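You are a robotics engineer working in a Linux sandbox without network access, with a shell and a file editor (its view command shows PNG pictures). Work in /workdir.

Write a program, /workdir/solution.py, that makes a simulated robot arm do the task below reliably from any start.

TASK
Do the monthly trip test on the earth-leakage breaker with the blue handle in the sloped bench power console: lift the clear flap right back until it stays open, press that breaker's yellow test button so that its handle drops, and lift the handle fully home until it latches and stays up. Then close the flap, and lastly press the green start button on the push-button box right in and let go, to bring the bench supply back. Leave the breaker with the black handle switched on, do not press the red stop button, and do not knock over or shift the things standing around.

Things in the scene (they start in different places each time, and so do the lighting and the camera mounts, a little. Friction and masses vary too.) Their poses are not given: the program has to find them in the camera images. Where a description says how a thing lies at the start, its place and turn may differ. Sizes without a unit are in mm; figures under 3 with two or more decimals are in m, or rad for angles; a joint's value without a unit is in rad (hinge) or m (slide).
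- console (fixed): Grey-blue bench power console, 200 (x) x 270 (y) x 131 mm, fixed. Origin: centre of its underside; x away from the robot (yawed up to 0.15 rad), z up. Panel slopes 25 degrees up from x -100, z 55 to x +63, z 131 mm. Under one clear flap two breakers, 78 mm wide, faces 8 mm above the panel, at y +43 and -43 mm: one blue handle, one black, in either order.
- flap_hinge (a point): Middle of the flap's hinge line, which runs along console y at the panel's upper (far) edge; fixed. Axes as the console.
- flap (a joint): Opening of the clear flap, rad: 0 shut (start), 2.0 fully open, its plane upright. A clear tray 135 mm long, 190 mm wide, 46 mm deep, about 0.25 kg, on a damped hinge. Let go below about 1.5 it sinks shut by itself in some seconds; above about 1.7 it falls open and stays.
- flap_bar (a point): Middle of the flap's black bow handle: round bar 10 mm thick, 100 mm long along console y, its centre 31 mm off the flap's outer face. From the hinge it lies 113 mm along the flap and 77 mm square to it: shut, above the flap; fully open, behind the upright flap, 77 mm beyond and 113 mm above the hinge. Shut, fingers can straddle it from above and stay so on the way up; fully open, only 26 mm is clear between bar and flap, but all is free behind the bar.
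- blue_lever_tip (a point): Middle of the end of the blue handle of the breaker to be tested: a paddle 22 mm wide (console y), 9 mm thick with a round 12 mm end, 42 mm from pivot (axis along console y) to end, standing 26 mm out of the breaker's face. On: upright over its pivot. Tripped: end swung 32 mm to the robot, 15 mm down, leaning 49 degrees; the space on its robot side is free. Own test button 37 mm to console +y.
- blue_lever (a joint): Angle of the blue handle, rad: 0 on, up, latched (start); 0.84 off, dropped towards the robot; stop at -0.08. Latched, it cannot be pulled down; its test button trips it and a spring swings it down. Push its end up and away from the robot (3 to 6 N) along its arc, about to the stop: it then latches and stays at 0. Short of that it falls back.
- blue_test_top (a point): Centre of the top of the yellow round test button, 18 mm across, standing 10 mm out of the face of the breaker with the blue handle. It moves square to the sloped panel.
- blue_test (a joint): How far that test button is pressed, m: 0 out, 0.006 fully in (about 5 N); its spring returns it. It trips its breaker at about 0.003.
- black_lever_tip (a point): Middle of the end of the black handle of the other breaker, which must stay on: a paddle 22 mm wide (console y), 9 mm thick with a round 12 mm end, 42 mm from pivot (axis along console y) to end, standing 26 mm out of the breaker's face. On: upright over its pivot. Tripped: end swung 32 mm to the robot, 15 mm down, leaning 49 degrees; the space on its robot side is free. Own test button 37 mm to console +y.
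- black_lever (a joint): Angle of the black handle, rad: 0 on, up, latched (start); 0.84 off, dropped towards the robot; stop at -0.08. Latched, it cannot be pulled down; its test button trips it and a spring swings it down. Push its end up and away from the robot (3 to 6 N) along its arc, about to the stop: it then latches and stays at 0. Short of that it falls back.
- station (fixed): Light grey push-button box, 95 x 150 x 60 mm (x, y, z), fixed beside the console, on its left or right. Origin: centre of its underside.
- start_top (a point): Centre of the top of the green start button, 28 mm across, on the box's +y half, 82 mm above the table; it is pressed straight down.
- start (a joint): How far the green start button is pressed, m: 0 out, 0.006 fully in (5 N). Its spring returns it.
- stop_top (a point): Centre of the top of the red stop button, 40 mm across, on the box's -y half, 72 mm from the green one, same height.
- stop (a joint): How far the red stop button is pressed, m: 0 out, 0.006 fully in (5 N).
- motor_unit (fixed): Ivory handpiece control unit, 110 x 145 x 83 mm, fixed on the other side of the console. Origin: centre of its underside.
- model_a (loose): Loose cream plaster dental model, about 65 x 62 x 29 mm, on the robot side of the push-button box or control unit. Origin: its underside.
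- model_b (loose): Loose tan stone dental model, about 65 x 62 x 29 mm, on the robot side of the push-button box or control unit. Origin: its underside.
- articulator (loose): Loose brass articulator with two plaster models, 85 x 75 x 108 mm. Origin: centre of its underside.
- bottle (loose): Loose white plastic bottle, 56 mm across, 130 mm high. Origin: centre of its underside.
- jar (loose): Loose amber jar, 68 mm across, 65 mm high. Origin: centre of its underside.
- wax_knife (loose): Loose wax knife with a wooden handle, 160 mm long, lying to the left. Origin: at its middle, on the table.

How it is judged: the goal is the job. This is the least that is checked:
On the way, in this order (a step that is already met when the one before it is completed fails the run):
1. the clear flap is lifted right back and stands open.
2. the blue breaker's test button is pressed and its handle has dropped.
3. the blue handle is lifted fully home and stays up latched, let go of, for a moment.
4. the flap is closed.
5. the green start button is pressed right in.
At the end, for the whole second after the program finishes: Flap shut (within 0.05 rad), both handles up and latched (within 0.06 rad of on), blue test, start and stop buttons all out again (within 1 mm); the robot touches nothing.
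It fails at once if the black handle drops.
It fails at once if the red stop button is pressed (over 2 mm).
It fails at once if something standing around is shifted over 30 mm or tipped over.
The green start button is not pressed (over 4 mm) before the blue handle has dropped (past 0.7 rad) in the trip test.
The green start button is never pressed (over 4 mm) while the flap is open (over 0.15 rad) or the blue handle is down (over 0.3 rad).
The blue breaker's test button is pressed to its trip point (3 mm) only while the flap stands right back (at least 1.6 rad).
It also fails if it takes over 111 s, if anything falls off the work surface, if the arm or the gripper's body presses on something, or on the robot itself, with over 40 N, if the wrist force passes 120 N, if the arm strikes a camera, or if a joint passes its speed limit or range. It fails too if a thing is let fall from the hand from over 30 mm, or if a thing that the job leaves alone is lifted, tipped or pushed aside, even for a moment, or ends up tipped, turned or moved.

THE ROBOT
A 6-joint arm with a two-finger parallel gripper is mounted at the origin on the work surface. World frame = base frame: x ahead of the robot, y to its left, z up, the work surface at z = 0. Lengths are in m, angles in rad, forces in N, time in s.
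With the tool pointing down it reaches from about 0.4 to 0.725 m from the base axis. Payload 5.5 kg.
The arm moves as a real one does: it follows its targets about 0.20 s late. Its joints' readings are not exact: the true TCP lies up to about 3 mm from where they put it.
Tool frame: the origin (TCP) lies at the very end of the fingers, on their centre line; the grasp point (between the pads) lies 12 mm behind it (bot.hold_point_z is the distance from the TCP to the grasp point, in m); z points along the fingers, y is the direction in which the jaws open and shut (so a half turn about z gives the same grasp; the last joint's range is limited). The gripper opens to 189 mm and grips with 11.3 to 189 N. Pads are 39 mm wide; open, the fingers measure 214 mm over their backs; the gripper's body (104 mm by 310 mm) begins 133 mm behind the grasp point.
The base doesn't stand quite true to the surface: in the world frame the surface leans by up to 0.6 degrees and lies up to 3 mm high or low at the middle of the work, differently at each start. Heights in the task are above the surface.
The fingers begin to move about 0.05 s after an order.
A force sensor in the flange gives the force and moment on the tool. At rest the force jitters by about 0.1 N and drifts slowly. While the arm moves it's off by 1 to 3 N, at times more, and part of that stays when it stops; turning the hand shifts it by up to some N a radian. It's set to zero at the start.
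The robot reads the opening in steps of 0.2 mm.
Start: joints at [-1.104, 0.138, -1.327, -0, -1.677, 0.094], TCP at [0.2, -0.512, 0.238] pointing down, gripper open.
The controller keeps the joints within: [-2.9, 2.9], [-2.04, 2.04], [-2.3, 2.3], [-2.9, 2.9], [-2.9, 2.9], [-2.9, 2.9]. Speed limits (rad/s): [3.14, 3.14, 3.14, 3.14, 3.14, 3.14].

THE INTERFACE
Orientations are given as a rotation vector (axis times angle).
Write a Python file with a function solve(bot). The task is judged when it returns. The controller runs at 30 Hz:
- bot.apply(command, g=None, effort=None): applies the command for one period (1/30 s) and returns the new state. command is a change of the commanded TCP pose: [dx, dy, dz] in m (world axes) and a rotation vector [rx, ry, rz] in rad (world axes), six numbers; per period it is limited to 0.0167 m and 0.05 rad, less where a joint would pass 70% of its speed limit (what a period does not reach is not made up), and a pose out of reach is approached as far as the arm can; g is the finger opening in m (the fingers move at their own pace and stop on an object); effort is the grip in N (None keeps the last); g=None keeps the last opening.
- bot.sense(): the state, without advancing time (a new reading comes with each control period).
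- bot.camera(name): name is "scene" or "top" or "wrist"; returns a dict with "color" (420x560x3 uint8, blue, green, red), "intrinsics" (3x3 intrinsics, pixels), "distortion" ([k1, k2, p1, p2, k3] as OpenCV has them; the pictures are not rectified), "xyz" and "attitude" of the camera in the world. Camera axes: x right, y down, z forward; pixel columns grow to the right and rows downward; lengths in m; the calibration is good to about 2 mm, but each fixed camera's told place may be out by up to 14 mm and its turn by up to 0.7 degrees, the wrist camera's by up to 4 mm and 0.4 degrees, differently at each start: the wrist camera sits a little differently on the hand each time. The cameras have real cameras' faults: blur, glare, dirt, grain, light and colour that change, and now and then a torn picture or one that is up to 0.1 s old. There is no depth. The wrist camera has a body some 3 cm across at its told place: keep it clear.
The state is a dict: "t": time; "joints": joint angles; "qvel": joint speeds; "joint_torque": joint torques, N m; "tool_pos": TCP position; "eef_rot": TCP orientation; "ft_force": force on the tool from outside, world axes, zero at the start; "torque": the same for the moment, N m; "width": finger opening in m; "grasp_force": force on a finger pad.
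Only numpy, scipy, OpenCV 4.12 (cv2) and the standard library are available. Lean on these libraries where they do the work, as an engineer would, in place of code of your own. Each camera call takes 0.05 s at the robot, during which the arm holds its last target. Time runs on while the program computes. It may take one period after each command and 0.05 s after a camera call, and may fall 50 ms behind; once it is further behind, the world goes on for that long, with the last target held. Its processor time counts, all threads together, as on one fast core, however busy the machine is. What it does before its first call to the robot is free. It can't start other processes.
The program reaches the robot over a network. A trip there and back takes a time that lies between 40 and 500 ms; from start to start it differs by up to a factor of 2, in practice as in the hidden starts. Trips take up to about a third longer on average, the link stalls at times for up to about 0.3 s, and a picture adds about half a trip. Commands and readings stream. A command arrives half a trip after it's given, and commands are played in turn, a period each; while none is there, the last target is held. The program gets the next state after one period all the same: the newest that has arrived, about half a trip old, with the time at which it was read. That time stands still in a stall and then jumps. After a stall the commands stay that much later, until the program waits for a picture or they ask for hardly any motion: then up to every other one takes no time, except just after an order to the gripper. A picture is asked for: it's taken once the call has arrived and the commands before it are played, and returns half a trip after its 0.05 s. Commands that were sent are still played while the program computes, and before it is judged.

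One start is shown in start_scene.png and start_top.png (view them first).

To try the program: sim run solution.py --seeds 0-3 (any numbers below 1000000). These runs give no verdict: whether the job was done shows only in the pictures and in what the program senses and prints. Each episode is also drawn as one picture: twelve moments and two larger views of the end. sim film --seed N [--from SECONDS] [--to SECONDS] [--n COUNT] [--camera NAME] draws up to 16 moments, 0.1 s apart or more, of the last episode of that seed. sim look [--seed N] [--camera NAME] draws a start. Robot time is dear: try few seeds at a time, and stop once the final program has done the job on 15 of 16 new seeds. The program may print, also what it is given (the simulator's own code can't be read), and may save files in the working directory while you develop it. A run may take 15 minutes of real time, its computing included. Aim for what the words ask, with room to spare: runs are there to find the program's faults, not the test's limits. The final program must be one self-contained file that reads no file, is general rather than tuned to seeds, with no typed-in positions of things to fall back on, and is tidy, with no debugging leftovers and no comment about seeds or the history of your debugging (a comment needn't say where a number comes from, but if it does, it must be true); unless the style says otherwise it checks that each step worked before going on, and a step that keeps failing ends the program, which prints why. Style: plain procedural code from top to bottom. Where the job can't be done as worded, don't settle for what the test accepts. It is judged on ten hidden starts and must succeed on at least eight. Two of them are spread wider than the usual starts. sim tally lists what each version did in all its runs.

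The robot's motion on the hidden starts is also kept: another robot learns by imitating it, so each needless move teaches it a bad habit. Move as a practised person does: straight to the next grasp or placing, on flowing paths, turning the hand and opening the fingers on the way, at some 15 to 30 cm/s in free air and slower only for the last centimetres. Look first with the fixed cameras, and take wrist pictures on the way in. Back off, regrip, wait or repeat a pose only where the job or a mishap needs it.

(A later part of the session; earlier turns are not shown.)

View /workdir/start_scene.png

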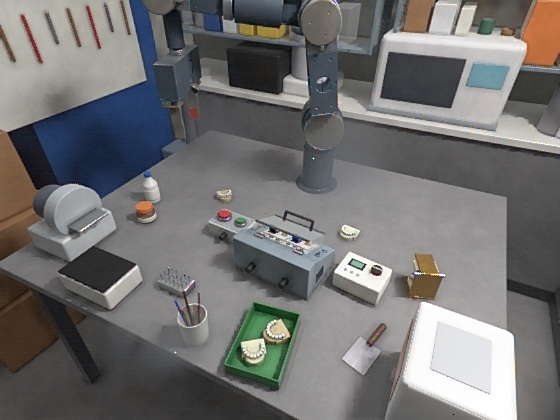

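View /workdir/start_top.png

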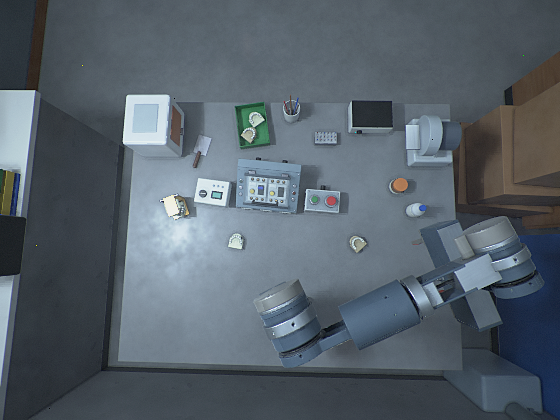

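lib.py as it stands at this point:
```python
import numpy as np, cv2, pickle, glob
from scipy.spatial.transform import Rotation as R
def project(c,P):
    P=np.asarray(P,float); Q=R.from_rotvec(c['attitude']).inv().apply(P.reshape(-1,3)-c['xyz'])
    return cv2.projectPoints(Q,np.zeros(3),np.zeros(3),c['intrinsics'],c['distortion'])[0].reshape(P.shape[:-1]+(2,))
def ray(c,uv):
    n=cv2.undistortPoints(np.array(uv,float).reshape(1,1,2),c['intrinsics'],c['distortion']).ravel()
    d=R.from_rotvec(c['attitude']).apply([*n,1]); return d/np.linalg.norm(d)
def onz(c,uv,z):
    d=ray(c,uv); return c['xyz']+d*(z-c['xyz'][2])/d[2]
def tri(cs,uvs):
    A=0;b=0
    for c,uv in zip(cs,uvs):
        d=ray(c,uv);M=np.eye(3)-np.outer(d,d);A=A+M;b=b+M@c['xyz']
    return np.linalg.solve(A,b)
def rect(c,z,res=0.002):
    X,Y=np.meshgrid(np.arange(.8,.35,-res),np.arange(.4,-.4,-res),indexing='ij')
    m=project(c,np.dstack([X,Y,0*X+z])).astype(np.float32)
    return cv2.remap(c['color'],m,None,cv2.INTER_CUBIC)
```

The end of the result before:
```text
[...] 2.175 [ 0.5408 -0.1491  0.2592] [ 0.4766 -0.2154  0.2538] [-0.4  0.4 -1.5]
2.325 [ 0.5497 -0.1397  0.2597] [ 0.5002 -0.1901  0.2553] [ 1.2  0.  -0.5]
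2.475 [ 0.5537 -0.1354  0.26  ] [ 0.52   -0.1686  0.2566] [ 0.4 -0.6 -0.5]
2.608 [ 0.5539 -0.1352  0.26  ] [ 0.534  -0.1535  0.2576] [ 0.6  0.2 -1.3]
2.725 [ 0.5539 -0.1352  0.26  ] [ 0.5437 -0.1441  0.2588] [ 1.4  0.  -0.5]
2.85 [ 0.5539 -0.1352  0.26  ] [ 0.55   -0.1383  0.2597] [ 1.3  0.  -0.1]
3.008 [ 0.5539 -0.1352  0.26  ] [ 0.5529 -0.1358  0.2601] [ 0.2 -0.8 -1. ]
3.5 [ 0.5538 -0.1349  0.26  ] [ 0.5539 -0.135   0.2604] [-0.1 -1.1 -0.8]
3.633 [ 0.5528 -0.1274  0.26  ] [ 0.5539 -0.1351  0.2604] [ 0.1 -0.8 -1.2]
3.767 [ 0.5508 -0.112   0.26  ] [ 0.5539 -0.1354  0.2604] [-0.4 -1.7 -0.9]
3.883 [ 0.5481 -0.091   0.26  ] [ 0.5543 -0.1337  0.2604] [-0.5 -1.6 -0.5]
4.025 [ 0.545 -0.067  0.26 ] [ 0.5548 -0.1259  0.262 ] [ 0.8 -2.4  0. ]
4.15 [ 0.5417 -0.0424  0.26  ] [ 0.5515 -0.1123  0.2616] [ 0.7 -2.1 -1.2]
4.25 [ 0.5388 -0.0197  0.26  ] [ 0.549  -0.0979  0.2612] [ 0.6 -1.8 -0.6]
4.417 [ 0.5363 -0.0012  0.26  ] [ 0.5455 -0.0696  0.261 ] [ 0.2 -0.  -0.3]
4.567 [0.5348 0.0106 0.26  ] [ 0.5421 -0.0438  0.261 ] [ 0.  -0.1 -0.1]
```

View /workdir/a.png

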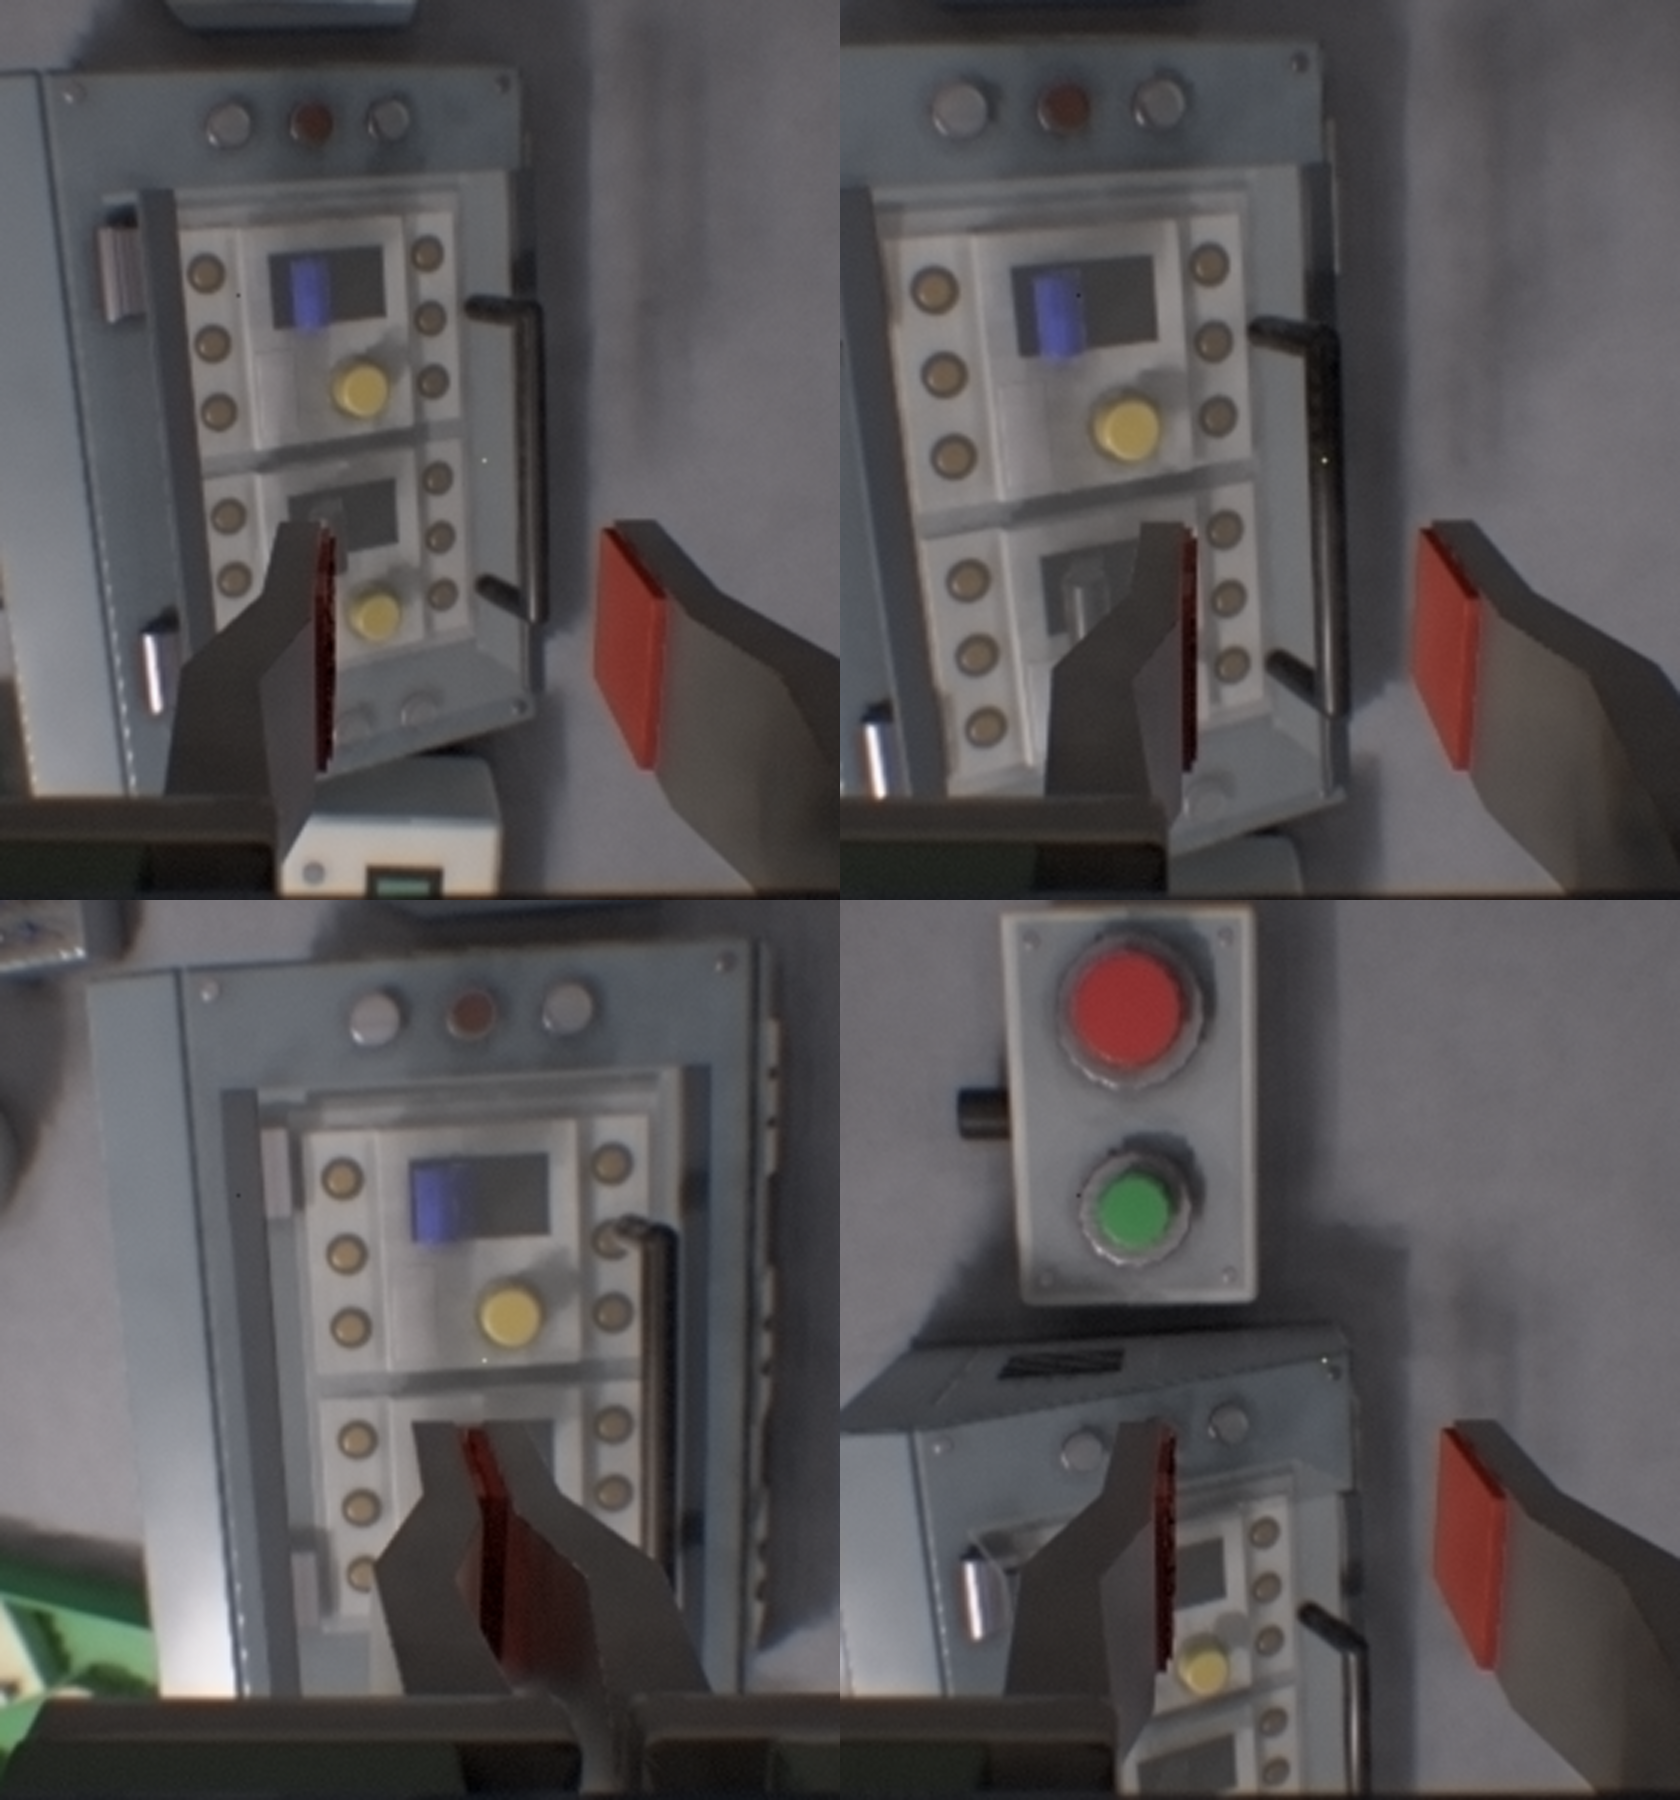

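```bash
cd /workdir; cat > m.py <<'E'
from lib import *
from scipy.optimize import least_squares
np.set_printoptions(precision=1,suppress=True)
log,pics=pickle.load(open('d/p1.pkl','rb'))
W=[p for p in pics if p[0]=='wrist']
def o(x,y): return np.array([((x%840)+.5)/3-.5+160,((y%900)+.5)/3-.5+50])
c,s=W[3][1:];Rt=R.from_rotvec(s['eef_rot'])
for q in [(413,1421),(423,1495),(376,1560),(400,1690),(520,1421),(555,1495),(645,1560),(708,1690),(470,1428),(492,1497)]:
    d=Rt.inv().apply(ray(c,o(*q)));p=Rt.inv().apply(c['xyz']-s['tool_pos']);print(q,1000*(p+d*(.0195-p[0])/d[0]))
print(p)
# features
F={'u0':{1:(205,272),2:(934,290),3:(342,1179)},'u1':{1:(212,343),2:(944,375),3:(345,1253)},'u2':{1:(218,411),2:(953,456),3:(350,1327)},
'u3':{1:(228,516),2:(968,579),3:(357,1440)},'u4':{1:(233,578),2:(977,654),3:(360,1506)},
'l0':{1:(427,254),2:(1209,265),3:(611,1164),0:(1264,1531)},'l1':{1:(430,318),2:(1213,341),0:(1267,1585)},'l2':{1:(432,381),2:(1217,415),3:(612,1311),0:(1269,1639)},
'l3':{1:(437,478),2:(1224,528),3:(612,1423),0:(1272,1720)},'l4':{1:(439,536),2:(1228,597),3:(613,1490)},'l5':{1:(441,593),2:(1232,663)},
'y0':{1:(363,392),2:(1130,431),3:(513,1317),0:(1205,1673)},'y1':{1:(378,618)},'blue':{1:(308,297),2:(1056,320),3:(428,1208)},
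'bar0':{1:(531,311),2:(1322,343),3:(660,1238),0:(1358,1648)},'bar1':{1:(538,617),2:(1334,708)},
'cornerUL':{1:(43,70),3:(183,968)},'cornerLL':{1:(517,66),2:(1317,42),3:(748,940),0:(1347,1351)}}
extra={'y0':{4:(414,176),5:(520,89)},'y1':{4:(413,251),5:(512,185)},'blue':{4:(405,143),5:(515,40)},'bar0':{4:(488,151)},'bar1':{4:(481,249)}}
P={}
for k,v in F.items():
    cs=[W[i][1] for i in v];uv=[o(*q) for q in v.values()]
    for i,q in extra.get(k,{}).items(): cs.append(W[i][1]);uv.append(np.array(q,float))
    P[k]=tri(cs,uv);print(k,P[k]*1000,[np.linalg.norm(project(c,P[k])-u).round(1) for c,u in zip(cs,uv)])
d=P['l4']-P['l0']+P['u4']-P['u0'];yaw=np.arctan2(-d[0],d[1]);print(yaw)
Rc=R.from_euler('z',yaw);O=(P['bar0']+P['bar1'])/2-Rc.apply([-.072,0,.153]);print(O*1000)
for k in P:
    q=Rc.inv().apply(P[k]-O);print(k,q*1000, R.from_euler('y',np.radians(25)).apply(q-[.063,0,.131])*1000)
cv2.imwrite('a.png',np.hstack([cv2.resize(W[i][1]['color'][0:300,290:560],None,fx=3,fy=3,interpolation=cv2.INTER_CUBIC) for i in (4,5)]))
E
python3 m.py
```

View /workdir/a.png

```text
(413, 1421) [ 19.5 -12.7  -6. ]
(423, 1495) [ 19.5 -13.1 -52.8]
(376, 1560) [ 19.5 -22.  -81.7]
(400, 1690) [  19.5  -19.6 -121. ]
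(520, 1421) [19.5 10.9 -6. ]
(555, 1495) [ 19.5  10.8 -52.8]
(645, 1560) [ 19.5  20.  -82. ]
(708, 1690) [  19.5   18.1 -121.3]
(470, 1428) [ 19.5  -0.7 -11.3]
(492, 1497) [ 19.5  -0.7 -53.8]
[ 0.1 -0.  -0.2]
u0 [619.6 -38.9 113.3] [np.float64(0.3), np.float64(0.3), np.float64(0.2)]
u1 [614.6 -15.5 115.3] [np.float64(0.1), np.float64(0.4), np.float64(0.3)]
u2 [610.3   8.4 114.1] [np.float64(0.2), np.float64(0.3), np.float64(0.1)]
u3 [603.1  46.2 113.5] [np.float64(0.2), np.float64(0.3), np.float64(0.1)]
u4 [598.6  69.4 114.2] [np.float64(0.0), np.float64(0.4), np.float64(0.3)]
l0 [542.3 -53.6  79.5] [np.float64(0.3), np.float64(0.6), np.float64(0.4), np.float64(0.5)]
l1 [537.9 -30.4  80. ] [np.float64(0.2), np.float64(0.6), np.float64(0.6)]
l2 [533.5  -7.   80.1] [np.float64(0.5), np.float64(0.6), np.float64(0.8), np.float64(0.6)]
l3 [526.3  30.2  80.1] [np.float64(0.4), np.float64(0.4), np.float64(0.7), np.float64(0.4)]
l4 [521.9  54.8  76. ] [np.float64(0.2), np.float64(0.4), np.float64(0.6)]
l5 [517.4  78.8  76.1] [np.float64(0.1), np.float64(0.1)]
y0 [560.4  -3.7 103.6] [np.float64(0.6), np.float64(0.5), np.float64(1.3), np.float64(2.6), np.float64(2.2), np.float64(2.1)]
y1 [544.   81.  103.4] [np.float64(1.2), np.float64(0.2), np.float64(1.6)]
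blue [584.3 -37.7 124.7] [np.float64(1.9), np.float64(2.3), np.float64(1.4), np.float64(3.6), np.float64(2.1)]
bar0 [512.2 -43.5 149.9] [np.float64(0.2), np.float64(1.8), np.float64(0.9), np.float64(1.4), np.float64(1.5)]
bar1 [494.1  55.3 152. ] [np.float64(1.0), np.float64(0.6), np.float64(1.2)]
cornerUL [674.9 -97.  128.9] [np.float64(0.1), np.float64(0.1)]
cornerLL [ 517.1 -126.2   55.3] [np.float64(0.0), np.float64(0.5), np.float64(0.1), np.float64(0.5)]
0.18890366198462027
[573.9  19.4  -2. ]
u0 [ 34.  -65.9 115.3] [-32.9 -65.9  -2. ]
u1 [ 33.5 -42.  117.3] [-32.6 -42.    0.1]
u2 [ 33.8 -17.7 116.1] [-32.8 -17.7  -1.2]
u3 [ 33.7  20.8 115.6] [-33.1  20.8  -1.6]
u4 [ 33.7  44.4 116.3] [-32.8  44.4  -1. ]
l0 [-44.7 -65.8  81.5] [-118.5  -65.8    0.7]
l1 [-44.7 -42.1  82. ] [-118.3  -42.1    1.1]
l2 [-44.6 -18.4  82.2] [-118.2  -18.4    1.2]
l3 [-44.7  19.5  82.1] [-118.2   19.5    1.2]
l4 [-44.4  44.5  78. ] [-119.7   44.5   -2.6]
l5 [-44.4  68.9  78.1] [-119.6   68.9   -2.5]
y0 [-17.6 -20.2 105.6] [-83.8 -20.2  11. ]
y1 [-17.8  66.1 105.5] [-84.   66.1  11. ]
blue [ -0.4 -58.1 126.7] [-59.3 -58.1  22.9]
bar0 [-72.3 -50.2 151.9] [-113.8  -50.2   76.2]
bar1 [-71.7  50.2 154.1] [-112.3   50.2   77.8]
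cornerUL [  77.4 -133.3  130.9] [  13.  -133.3   -6.2]
cornerLL [ -83.1 -132.3   57.4] [-163.5 -132.3   -5. ]
```

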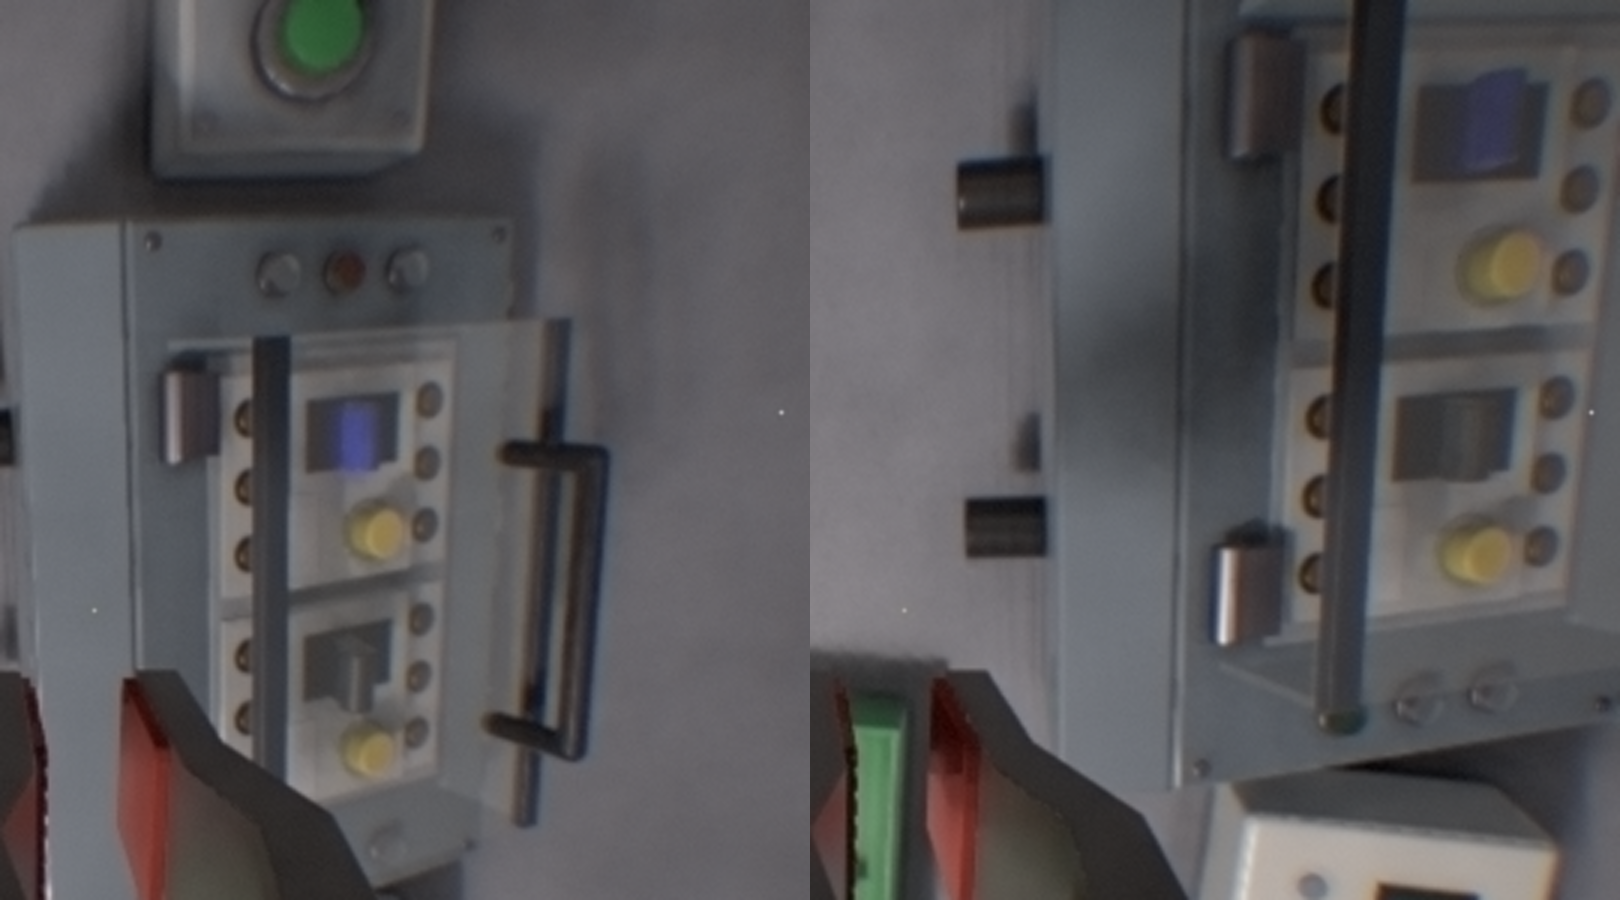

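```bash
cd /workdir; cat > solution.py <<'E'
"""Monthly trip test of the blue earth-leakage breaker in the bench power console.

The fixed cameras give the rough places, the wrist camera and touch the exact ones.
The jaws open along the console's x axis throughout, so the hand only ever leans.
A place is (x, y, z, yaw). A hand pose is (x, y, z, yaw, lean), where a positive
lean points the fingers away from the robot.
"""
import cv2
import numpy as np
from scipy import ndimage
from scipy.optimize import least_squares
from scipy.spatial.transform import Rotation

RATE = 30
TRIES = 3
SLOPE = np.radians(25)


def on_panel(up, y, out):
    """Point from the flap hinge: up the slope, along the hinge, out of the panel."""
    return Rotation.from_euler("y", -SLOPE).apply([up, y, out])


# Console, from the middle of the flap hinge.
HINGE_HEIGHT = 0.131
BREAKERS_Y = (-0.043, 0.043)
SCREWS = [on_panel(up, y + dy, 0.0) for up in (-0.033, -0.1185)
          for y in BREAKERS_Y for dy in (-0.024, 0.0, 0.024)]
TEST_BUTTONS = [on_panel(-0.084, y + 0.022, 0.012) for y in BREAKERS_Y]
PIVOTS = [on_panel(-0.0755, y - 0.015, -0.013) for y in BREAKERS_Y]
LEVER_LENGTH, LEVER_OFF, LEVER_STOP = 0.040, 0.84, -0.08
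BAR = on_panel(-0.113, 0.0, 0.077)
BAR_THICKNESS = 0.010
FLAP_OPEN, FLAP_LENGTH = 2.0, 0.135
BUTTON_TRAVEL = 0.006

# Push-button box, from the top of the green button.
START_HEIGHT = 0.082
STOP_BUTTON = np.array([0.0, -0.072, 0.0])

# Arm and hand.
SHOULDER = np.array([0.0, 0.0, 0.293])
WRIST_TO_TIP = 0.4765
WRIST_REACH = (0.41, 0.80)
HAND_DOWN = Rotation.from_matrix([[0, -1, 0], [-1, 0, 0], [0, 0, -1]])
FINGER_THICKNESS = 0.012
GRIP = 12.0
FAST, MEDIUM, SLOW, CREEP = 0.28, 0.16, 0.07, 0.008

# Each kind of mark: its weights on blue, green and red, and its diameter.
MARKS = {"screw": ((-1, 0, 0), 0.012), "black": ((-1, -1, -1), 0.010),
         "yellow": ((-2, 1, 1), 0.018), "blue": ((2, -1, -1), 0.018),
         "green": ((-1, 2, -1), 0.028), "red": ((-1, -1, 2), 0.040)}
PANEL_MARKS = [("screw", p, 1) for p in SCREWS] + [("yellow", p, 3) for p in TEST_BUTTONS]
BAR_MARKS = [("black", BAR + [0, y, 0], 1) for y in np.linspace(-0.045, 0.045, 7)]
BOX_MARKS = [("green", np.zeros(3), 1), ("red", STOP_BUTTON, 1)]


class StepFailed(Exception):
    """A step of the job could not be done."""


# ---------------------------------------------------------------- geometry

def world(place, point):
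    return place[:3] + Rotation.from_euler("z", place[3]).apply(point)


def hand_rotation(pose):
    return Rotation.from_euler("ZY", [pose[3], -pose[4]]) * HAND_DOWN


def along_fingers(lean):
    return np.array([np.sin(lean), 0.0, -np.cos(lean)])


def hand_at(place, point, lean):
    return np.r_[world(place, point), place[3], lean]


def reachable_lean(place, point, wanted):
    """The lean nearest to the wanted one that neither folds nor stretches the arm too far."""
    leans = np.linspace(0.0, 0.45, 46)
    wrists = world(place, [point - WRIST_TO_TIP * along_fingers(a) for a in leans])
    reach = np.linalg.norm(wrists - SHOULDER, axis=1)
    excess = np.abs(reach - np.clip(reach, *WRIST_REACH))
    return leans[np.argmin(100 * excess + np.abs(leans - wanted))]


def bar_at(opening):
    return Rotation.from_euler("y", opening).apply(BAR)


def on_lever(breaker, angle, radius=LEVER_LENGTH, ahead=0.0):
    return PIVOTS[breaker] + Rotation.from_euler("y", -angle).apply([ahead, 0.0, radius])


# ---------------------------------------------------------------- vision

def picture(bot, name):
    """An undistorted picture with its projection matrix."""
    shot = bot.camera(name)
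    image = cv2.undistort(shot["color"], shot["intrinsics"], shot["distortion"])
    turn = Rotation.from_rotvec(shot["attitude"]).as_matrix().T
    return image.astype(np.float32), shot["intrinsics"] @ np.c_[turn, -turn @ shot["xyz"]]


def project(view, points):
    pixels = np.asarray(points) @ view[1][:, :3].T + view[1][:, 3]
    return pixels[..., :2] / pixels[..., 2:]


def mark_map(view, kind, centre, half, step):
    """How strongly each cell of a level grid around centre looks like a mark of this kind."""
    weights, size = MARKS[kind]
    cells = np.round(np.divide(half, step)).astype(int)
    grid = np.array([[0, step, centre[0] - cells[0] * step], [step, 0, centre[1] - cells[1] * step],
                     [0, 0, centre[2]], [0, 0, 1]])
    flat = cv2.warpPerspective(view[0], view[1] @ grid, tuple(2 * cells[::-1] + 1),
                               flags=cv2.INTER_LINEAR | cv2.WARP_INVERSE_MAP,
                               borderMode=cv2.BORDER_REPLICATE) @ np.float32(weights)
    sigma = size / 3.5 / step
    return cv2.GaussianBlur(flat, (0, 0), sigma) - cv2.GaussianBlur(flat, (0, 0), 2 * sigma)


def pattern_scores(view, marks, centre, half, step, yaws):
    """Score, at most 1, of a pattern of marks for every yaw and grid cell around centre."""
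    margin = round(0.2 / step)
    layers = {}
    for kind, point, _ in marks:
        if (kind, point[2]) not in layers:
            layer = mark_map(view, kind, centre + [0, 0, point[2]], np.add(half, margin * step), step)
            noise = ndimage.uniform_filter(np.abs(layer), round(0.15 / step)) + 0.3
            layers[kind, point[2]] = np.tanh(layer / (5 * noise))
    rows, columns = np.subtract(layer.shape, 2 * margin)
    scores = np.zeros((len(yaws), rows, columns), np.float32)
    for kind, point, weight in marks:
        shifts = np.round(Rotation.from_euler("z", yaws).apply(point) / step).astype(int) + margin
        for score, (i, j, _) in zip(scores, shifts):
            score += weight * layers[kind, point[2]][i:i + rows, j:j + columns]
    return scores / sum(weight for _, _, weight in marks)


def best_place(scores, centre, step, yaws):
    k, i, j = np.unravel_index(np.argmax(scores), scores.shape)
    offset = (np.array([i, j]) - np.array(scores.shape[1:]) // 2) * step
    return np.r_[centre[:2] + offset, centre[2], yaws[k]]


def nearest_mark(view, kind, point, radius):
    """Position and strength of the best mark within radius of point, at its height."""
    step = 0.0005 if radius < 0.01 else 0.001
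    half = radius + MARKS[kind][1]
    layer = mark_map(view, kind, point, (half, half), step)
    offsets = (np.indices(layer.shape) - len(layer) // 2) * step
    layer[np.hypot(*offsets) > radius] = -np.inf
    i, j = np.unravel_index(np.argmax(layer), layer.shape)
    return point + np.r_[offsets[:, i, j], 0.0], layer[i, j]


def survey(bot):
    """Rough places of the console and the green button, from the two fixed cameras."""
    top, scene = picture(bot, "top"), picture(bot, "scene")
    step, half, yaws = 0.004, (0.2, 0.56), np.arange(-0.9, 0.91, 0.05)
    box_level = np.array([0.58, 0.0, START_HEIGHT])
    hinge_level = np.array([0.6, 0.0, HINGE_HEIGHT])

    def slack(scores):
        """Lets the scene camera disagree a little with the top camera."""
        return ndimage.maximum_filter(scores, (3, 11, 11))

    box_scores = [np.minimum(*(pattern_scores(view, [mark], box_level, half, step, yaws)
                               for mark in BOX_MARKS)) for view in (top, scene)]
    box = best_place(box_scores[0] + slack(box_scores[1]) + 0.2 * box_scores[1], box_level, step, yaws)

    candidates = []
    half, yaws = (0.08, 0.08), box[3] + np.arange(-0.3, 0.31, 0.05)
    for side in (-1, 1):
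        centre = world(box, STOP_BUTTON / 2 + [0.05, 0.24 * side, HINGE_HEIGHT - START_HEIGHT])
        from_top = pattern_scores(top, PANEL_MARKS + BAR_MARKS, centre, half, step, yaws)
        from_scene = pattern_scores(scene, BAR_MARKS, centre, half, step, yaws)
        scores = 2 * from_top + slack(from_scene) + 0.2 * from_scene
        candidates.append((scores.max(), best_place(scores, centre, step, yaws)))
    print("survey", [c[0] for c in candidates], box_scores[0].max(), box_scores[1].max())
    return max(candidates, key=lambda c: c[0])[1], box


def fit_console(view, rough):
    """Exact place of the console from its screws and test buttons, or None."""
    step, yaws = 0.002, rough[3] + np.arange(-0.3, 0.31, 0.02)
    scores = pattern_scores(view, PANEL_MARKS, rough[:3], (0.08, 0.08), step, yaws)
    place = best_place(scores, rough[:3], step, yaws)
    points = np.array([point for _, point, _ in PANEL_MARKS])
    seen = project(view, [nearest_mark(view, kind, world(place, point), 0.006)[0]
                          for kind, point, _ in PANEL_MARKS])

    def errors(trial):
        return np.r_[(project(view, world(trial, points)) - seen).ravel(), (trial[2] - HINGE_HEIGHT) / 0.006]

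    fit = least_squares(errors, place, loss="cauchy", f_scale=0.8, x_scale=[1, 1, 1, 10])
    matched = np.linalg.norm(fit.fun[:-1].reshape(-1, 2), axis=1) < 1.8
    print("fit", scores.max().round(2), matched.sum(), fit.x.round(4), np.linalg.norm(fit.fun[:-1].reshape(-1, 2), axis=1).round(1))
    return fit.x if matched.sum() >= 8 and abs(fit.x[2] - HINGE_HEIGHT) < 0.015 else None


def blue_breaker(view, console):
    """Index of the breaker whose handle is plainly the blue one, or None."""
    blueness = [nearest_mark(view, "blue", world(console, on_lever(k, 0.0)), 0.006)[1] for k in (0, 1)]
    print("blue", blueness)
    return int(np.argmax(blueness)) if max(blueness) > max(5.0, 2.5 * min(blueness)) else None


def lever_angle(view, console, breaker):
    """Angle at which the end of the blue handle is seen, or None."""
    angles = np.linspace(-0.1, 0.95, 22)
    blueness = [nearest_mark(view, "blue", world(console, on_lever(breaker, a)), 0.002)[1] for a in angles]
    print("lever", angles[np.argmax(blueness)], np.round(blueness))
    return angles[np.argmax(blueness)] if max(blueness) > 5.0 else None


def fit_box(view, rough):
    """Exact place of the green button, or None unless the red one is seen beside it."""
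    green, green_strength = nearest_mark(view, "green", rough[:3], 0.05)
    red, red_strength = nearest_mark(view, "red", world(np.r_[green, rough[3]], STOP_BUTTON), 0.03)
    apart = np.linalg.norm(green - red)
    print("box", green - rough[:3], green_strength, red_strength, apart)
    if min(green_strength, red_strength) < 5.0 or abs(apart + STOP_BUTTON[1]) > 0.008:
        return None
    return np.r_[green, rough[3]]


# ---------------------------------------------------------------- motion

def send(bot, hand, pose, opening=None):
    """Commands one period. hand is the commanded pose, and is updated in place."""
    turn = (hand_rotation(pose) * hand_rotation(hand).inv()).as_rotvec()
    state = bot.apply(np.r_[pose[:3] - hand[:3], turn], g=opening, effort=GRIP)
    hand[:] = pose
    return state


def move(bot, hand, legs):
    """Flows through legs of (pose, speed) or (pose, speed, jaw opening), rounding the corners."""
    poses, times, orders = [hand.copy()], [0.0], []
    for pose, speed, *opening in legs:
        change = pose - poses[-1]
        if opening:
            orders.append((times[-1], opening[0]))
        times.append(times[-1] + max(np.linalg.norm(change[:3]) / speed,
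                                     np.linalg.norm(change[3:]) / 0.7, 1e-3))
        poses.append(pose)
    window = np.hanning(13)
    ticks = np.arange(-6, np.ceil(times[-1] * RATE) + 6) / RATE
    path = np.column_stack([np.interp(ticks, times, column) for column in np.transpose(poses)])
    path = ndimage.convolve1d(path, window / window.sum(), axis=0, mode="nearest")
    for tick, pose in zip(ticks[2:], path[2:]):
        opening = orders.pop(0)[1] if orders and tick >= orders[0][0] else None
        send(bot, hand, pose, opening)


def settle(bot, hand):
    """Holds the target until the arm is reported there and at rest."""
    for _ in range(2 * RATE):
        state = send(bot, hand, hand.copy())
        if np.linalg.norm(state["tool_pos"] - hand[:3]) < 0.003 and np.abs(state["qvel"]).max() < 0.03:
            break
    return state


def set_jaws(bot, hand, opening):
    """Orders the jaws to an opening and waits until they are there or have stopped on something."""
    widths = []
    for _ in range(3 * RATE):
        state = send(bot, hand, hand.copy(), opening)
        widths.append(state["width"])
        stopped = state["grasp_force"] > 2.0 and len(widths) > 4 and np.ptp(widths[-4:]) < 0.0003
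        if abs(state["width"] - opening) < 0.002 or (stopped and opening < state["width"]):
            break
    return state


def look(bot, hand, find, what):
    """Takes wrist pictures until find makes sense of one."""
    settle(bot, hand)
    for _ in range(TRIES):
        found = find(picture(bot, "wrist"))
        if found is not None:
            return found
    raise StepFailed(f"the wrist camera cannot make out {what}")


def push(bot, hand, direction, travel, force, unloaded):
    """Creeps along direction until the force is met. Returns where that was, or None."""
    start = hand.copy()
    distances = np.arange(0.0, travel, CREEP / RATE)
    for distance in np.r_[distances, np.full(RATE, travel)]:
        state = send(bot, hand, start + np.r_[distance * direction, 0, 0])
        if (unloaded - state["ft_force"]) @ direction > force:
            print("push", distance, (state["tool_pos"] - start[:3]) @ direction, state["t"])
            return state["tool_pos"]
    return None


# ---------------------------------------------------------------- the job

def grip_point(bot, opening, lean):
    return bar_at(opening) + bot.hold_point_z * along_fingers(lean)


def open_lean(console):
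    return reachable_lean(console, bar_at(FLAP_OPEN), 0.0)


def flap_pose(bot, console, opening):
    lean = open_lean(console) * opening / FLAP_OPEN
    return hand_at(console, grip_point(bot, opening, lean), lean)


def raised(pose, distance):
    """The pose drawn back along the fingers."""
    return pose - np.r_[hand_rotation(pose).apply([0, 0, distance]), 0, 0]


def grip_bar(bot, hand):
    """Closes on the bar. Returns how far along the console's x it lies from the jaws' middle."""
    unloaded = settle(bot, hand)["ft_force"]
    state = set_jaws(bot, hand, 0.0)
    print("grip", state["width"], state["grasp_force"], state["ft_force"] - unloaded)
    return state


def swing_flap(bot, hand, console, start, end):
    move(bot, hand, [(flap_pose(bot, console, a), 0.13) for a in np.linspace(start, end, 30)])
    state = settle(bot, hand)
    print("swing", state["width"], state["grasp_force"], state["ft_force"])


def do_job(bot):
    state = bot.sense()
    yaw = (Rotation.from_rotvec(state["eef_rot"]) * HAND_DOWN.inv()).as_rotvec()[2]
    hand = np.r_[state["tool_pos"], yaw, 0.0]
    rough, box = survey(bot)

    move(bot, hand, [(hand_at(rough, BAR + [0.015, -0.005, 0.085], 0.0), FAST, 0.16)])
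    console = look(bot, hand, lambda view: fit_console(view, rough), "the console")
    breaker = look(bot, hand, lambda view: blue_breaker(view, console), "the blue handle")
    box[:3] += console[:3] - rough[:3]

    shut = flap_pose(bot, console, 0.0)
    move(bot, hand, [(raised(shut, 0.03), 0.09, 0.036), (shut, SLOW)])
    grip_bar(bot, hand)
    swing_flap(bot, hand, console, 0.0, 1.96)
    set_jaws(bot, hand, 0.022)

    button = TEST_BUTTONS[breaker] + [0, 0.003, 0]
    lean = reachable_lean(console, button, 0.4)
    inward = Rotation.from_euler("z", console[3]).apply(along_fingers(SLOPE))
    over = hand_at(console, [-0.03, 0.0, FLAP_LENGTH + 0.025], 0.2)
    move(bot, hand, [(raised(hand, 0.062), MEDIUM), (over, FAST),
                     (hand_at(console, button + on_panel(0, 0, 0.04), lean), FAST, 0.0),
                     (hand_at(console, button + on_panel(0, 0, 0.004), lean), SLOW)])
    unloaded = settle(bot, hand)["ft_force"]
    push(bot, hand, inward, 0.018, 8.0, unloaded)
    move(bot, hand, [(hand_at(console, button + on_panel(0, 0, 0.025), lean), SLOW)])
    look(bot, hand, lambda view: lever_angle(view, console, breaker), "the blue handle")

    def behind(angle):
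        edge = on_lever(breaker, angle, 0.031, -0.0045)
        return hand_at(console, edge - FINGER_THICKNESS * np.array([np.cos(lean), 0, np.sin(lean)]), lean)

    lean = reachable_lean(console, on_lever(breaker, LEVER_OFF, ahead=-0.03), 0.35)
    foot = behind(LEVER_OFF) + np.r_[Rotation.from_euler("z", console[3]).apply([-0.018, 0, -0.002]), 0, 0]
    unloaded = bot.sense()["ft_force"]
    move(bot, hand, [(raised(foot, 0.03), MEDIUM), (foot, SLOW)]
         + [(behind(a), 0.04) for a in np.linspace(LEVER_OFF, 0.1, 8)])
    settle(bot, hand)
    forward = Rotation.from_euler("z", console[3]).apply([1.0, 0, 0])
    push(bot, hand, forward, 0.014, 12.0, unloaded)
    move(bot, hand, [(behind(0.3), SLOW), (raised(behind(0.3), 0.03), MEDIUM)])
    look(bot, hand, lambda view: lever_angle(view, console, breaker), "the blue handle")

    back = flap_pose(bot, console, FLAP_OPEN)
    move(bot, hand, [(over, FAST, 0.022), (raised(back, 0.062), FAST), (raised(back, 0.03), MEDIUM), (back, SLOW)])
    grip_bar(bot, hand)
    swing_flap(bot, hand, console, FLAP_OPEN, 0.02)
    set_jaws(bot, hand, 0.03)

    move(bot, hand, [(raised(hand, 0.06), MEDIUM, 0.05), (hand_at(box, [0, 0, 0.11], 0.0), FAST)])
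    box = look(bot, hand, lambda view: fit_box(view, box), "the start button")
    move(bot, hand, [(hand_at(box, [0, 0, 0.03], 0.0), MEDIUM, 0.0), (hand_at(box, [0, 0, 0.004], 0.0), SLOW)])
    unloaded = settle(bot, hand)["ft_force"]
    push(bot, hand, np.array([0, 0, -1.0]), 0.018, 9.0, unloaded)
    move(bot, hand, [(hand_at(box, [0, 0, 0.05], 0.0), MEDIUM)])
    settle(bot, hand)


def solve(bot):
    try:
        do_job(bot)
    except StepFailed as reason:
        print(f"Stopped: {reason}.")
E
cat > wrap.py <<'E'

_solve=solve
def solve(bot):
    import pickle,time
    class B:
        hold_point_z=bot.hold_point_z
        log=[];pics=[];p=bot.sense()['tool_pos'].copy()
        def sense(s): return bot.sense()
        def apply(s,c,g=None,effort=None):
            st=bot.apply(c,g=g,effort=effort); s.p=s.p+c[:3]; s.log.append((s.p,g,st)); return st
        def camera(s,n):
            c=bot.camera(n); s.pics.append((n,c,bot.sense())); return c
    b=B(); f='d/run_%d.pkl'%(time.time()*1000%1e8); print(f)
    try: _solve(b)
    finally: pickle.dump((b.log,b.pics),open(f,'wb'))
E
cat > off.py <<'E'
from lib import *
import solution as S, time
np.set_printoptions(precision=3,suppress=True,linewidth=200)
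class B:
    def __init__(s,d): s.d=d
    def camera(s,n): return s.d[n]
I=[]
for f in sorted(glob.glob('d/st*')):
    l=pickle.load(open(f,'rb'));t=time.process_time();c,b=S.survey(B(l));print(c,b,time.process_time()-t, R.from_euler('z',-c[3]).apply(b[:3]-c[:3]))
    im=cv2.resize(l['top']['color'],None,fx=2,fy=2)
    for p in list(S.world(c,[m[1] for m in S.PANEL_MARKS+S.BAR_MARKS]))+list(S.world(b,[m[1] for m in S.BOX_MARKS])):
        cv2.circle(im,tuple((project(l['top'],p)*2+.5).round().astype(int)),1,(255,0,255),-1)
    I.append(im[260:500,360:760])
cv2.imwrite('a.png',np.vstack([np.hstack(I[i*4:i*4+4]) for i in range(3)]))
log,pics=pickle.load(open('d/p1.pkl','rb'))
for n,c,s in pics:
    if n=='wrist':
        v=S.picture(B({'w':c}),'w');t=time.process_time();p=S.fit_console(v,np.array([.62,.02,.131,.13]));print(time.process_time()-t)
        if p is not None: S.blue_breaker(v,p);S.lever_angle(v,p,0)
print([(round(l[2]['t'],2),round(l[2]['width'],3)) for l in log[:70:4]])
# steriliser
l=pickle.load(open(sorted(glob.glob('d/st*'))[3],'rb'))
cv2.imwrite('b.png',np.hstack([cv2.resize(l['top']['color'][70:210,100:240],None,fx=5,fy=5),cv2.resize(l['scene']['color'][280:420,400:540],None,fx=5,fy=5)]))
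E
python3 off.py
```

View /workdir/a.png

View /workdir/b.png

```text
survey [np.float32(1.9146724), np.float32(0.6822006)] 0.9699981 0.9377652
[ 0.585 -0.136  0.131 -0.6  ] [ 0.66   0.152  0.082 -0.6  ] 0.30425197299999995 [-0.101  0.28  -0.049]
survey [np.float32(1.8754725), np.float32(0.677207)] 0.97382355 0.95688576
[ 0.63  -0.014  0.131  0.25 ] [0.5   0.24  0.082 0.35 ] 0.22462216600000007 [-0.063  0.278 -0.049]
survey [np.float32(0.7682823), np.float32(1.2338582)] 0.98088753 0.95525795
[0.648 0.165 0.131 0.05 ] [ 0.592 -0.044  0.082 -0.05 ] 0.290098403 [-0.067 -0.206 -0.049]
survey [np.float32(0.7544088), np.float32(2.078173)] 0.9777525 0.9478537
[0.637 0.024 0.131 0.2  ] [ 0.616 -0.18   0.082  0.1  ] 0.25597365299999986 [-0.061 -0.196 -0.049]
survey [np.float32(1.9527098), np.float32(0.78684413)] 0.9736555 0.8538269
[0.601 0.015 0.131 0.25 ] [0.476 0.276 0.082 0.3  ] 0.2517255380000001 [-0.057  0.284 -0.049]
survey [np.float32(1.7433867), np.float32(0.64120954)] 0.9702642 0.7448417
[0.616 0.071 0.131 0.2  ] [0.508 0.34  0.082 0.05 ] 0.3158922529999999 [-0.052  0.285 -0.049]
survey [np.float32(0.6217866), np.float32(1.9656093)] 0.97670186 0.8810267
[ 0.549  0.06   0.131 -0.3  ] [ 0.424 -0.108  0.082 -0.4  ] 0.17237886699999994 [-0.07  -0.198 -0.049]
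survey [np.float32(1.9219372), np.float32(0.7928811)] 0.958 0.9566215
[ 0.652 -0.04   0.131 -0.25 ] [ 0.648  0.248  0.082 -0.25 ] 0.18262682200000002 [-0.075  0.278 -0.049]
survey [np.float32(1.8146327), np.float32(0.68226564)] 0.98422754 0.9720809
[ 0.594 -0.04   0.131  0.05 ] [0.492 0.24  0.082 0.   ] 0.18296715699999977 [-0.088  0.285 -0.049]
survey [np.float32(1.8784156), np.float32(0.78444535)] 0.9638824 0.93070656
[ 0.558 -0.092  0.131 -0.1  ] [ 0.508  0.176  0.082 -0.1  ] 0.21069776200000057 [-0.077  0.261 -0.049]
survey [np.float32(2.0526369), np.float32(0.62316126)] 0.98329073 0.95491785
[ 0.59  -0.036  0.131 -0.05 ] [ 0.556  0.252  0.082 -0.2  ] 0.20633581299999992 [-0.049  0.286 -0.049]
survey [np.float32(2.2095323), np.float32(0.8147021)] 0.9766363 0.9706007
[0.66  0.006 0.131 0.   ] [ 0.604  0.296  0.082 -0.05 ] 0.14742028900000026 [-0.056  0.29  -0.049]
fit 0.39 3 [ 0.655 -0.041  0.13   0.283] [3.7 5.6 5.6 4.6 6.6 7.1 2.8 3.5 3.9 3.3 0.8 0.2 4.6 0.8]
0.07257897200000052
fit 0.68 13 [0.635 0.033 0.123 0.186] [0.7 0.9 1.5 1.3 0.1 3.  0.8 1.1 0.4 0.6 0.5 0.4 0.9 1.2]
0.04416260999999988
blue [np.float32(38.41454), np.float32(-1.1950259)]
lever 0.05000000000000002 [31. 36. 38. 38. 37. 33. 25. 15.  6. -1. -6. -7. -6. -4. -2. -1.  0.  1.  1.  1.  1.  1.]
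fit 0.52 12 [0.635 0.034 0.126 0.195] [0.7 0.5 0.7 0.2 0.3 0.8 0.8 1.9 1.  0.1 0.6 0.6 1.4 5.5]
0.04152806000000009
blue [np.float32(41.529823), np.float32(1.9632611)]
lever 0.0 [34. 40. 41. 41. 39. 34. 25. 15.  5. -2. -7. -7. -6. -4. -3. -1. -1. -0.  0.  0.  1.  1.]
fit 0.54 8 [0.639 0.035 0.119 0.193] [1.2 0.5 0.6 1.1 0.7 5.7 1.4 2.9 2.1 3.1 0.5 2.6 0.3 2.8]
0.04513225300000023
blue [np.float32(39.130264), np.float32(4.2606754)]
lever 0.05000000000000002 [33. 37. 38. 38. 37. 33. 25. 17.  9.  2. -2. -5. -6. -5. -4. -2. -0.  1.  3.  4.  4.  4.]
fit 0.66 12 [0.636 0.032 0.129 0.19 ] [6.  0.4 0.3 0.5 0.3 5.3 0.5 0.2 0.3 0.2 0.5 0.7 0.4 0.9]
0.03642203600000027
blue [np.float32(47.30669), np.float32(4.0892563)]
lever 0.05000000000000002 [37. 44. 46. 47. 46. 43. 36. 28. 19. 11.  5.  1. -2. -4. -6. -6. -7. -7. -6. -6. -5. -5.]
fit 0.72 14 [0.636 0.032 0.128 0.19 ] [0.1 0.1 0.3 0.6 0.6 0.2 0.6 0.1 0.2 0.6 0.5 0.3 0.4 1.3]
0.03994885499999956
blue [np.float32(18.784796), np.float32(1.7486646)]
lever 0.1 [13. 16. 18. 19. 19. 19. 17. 14. 11.  7.  5.  2. -0. -2. -4. -5. -6. -6. -6. -5. -4. -4.]
[(0.0, 0.189), (0.07, 0.189), (0.21, 0.18), (0.34, 0.144), (0.48, 0.102), (0.6, 0.068), (0.71, 0.061), (0.88, 0.06), (1.02, 0.06), (1.14, 0.06), (1.27, 0.06), (1.42, 0.06), (1.54, 0.06), (1.68, 0.06), (1.81, 0.06), (1.93, 0.06), (2.05, 0.06), (2.17, 0.06)]
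```

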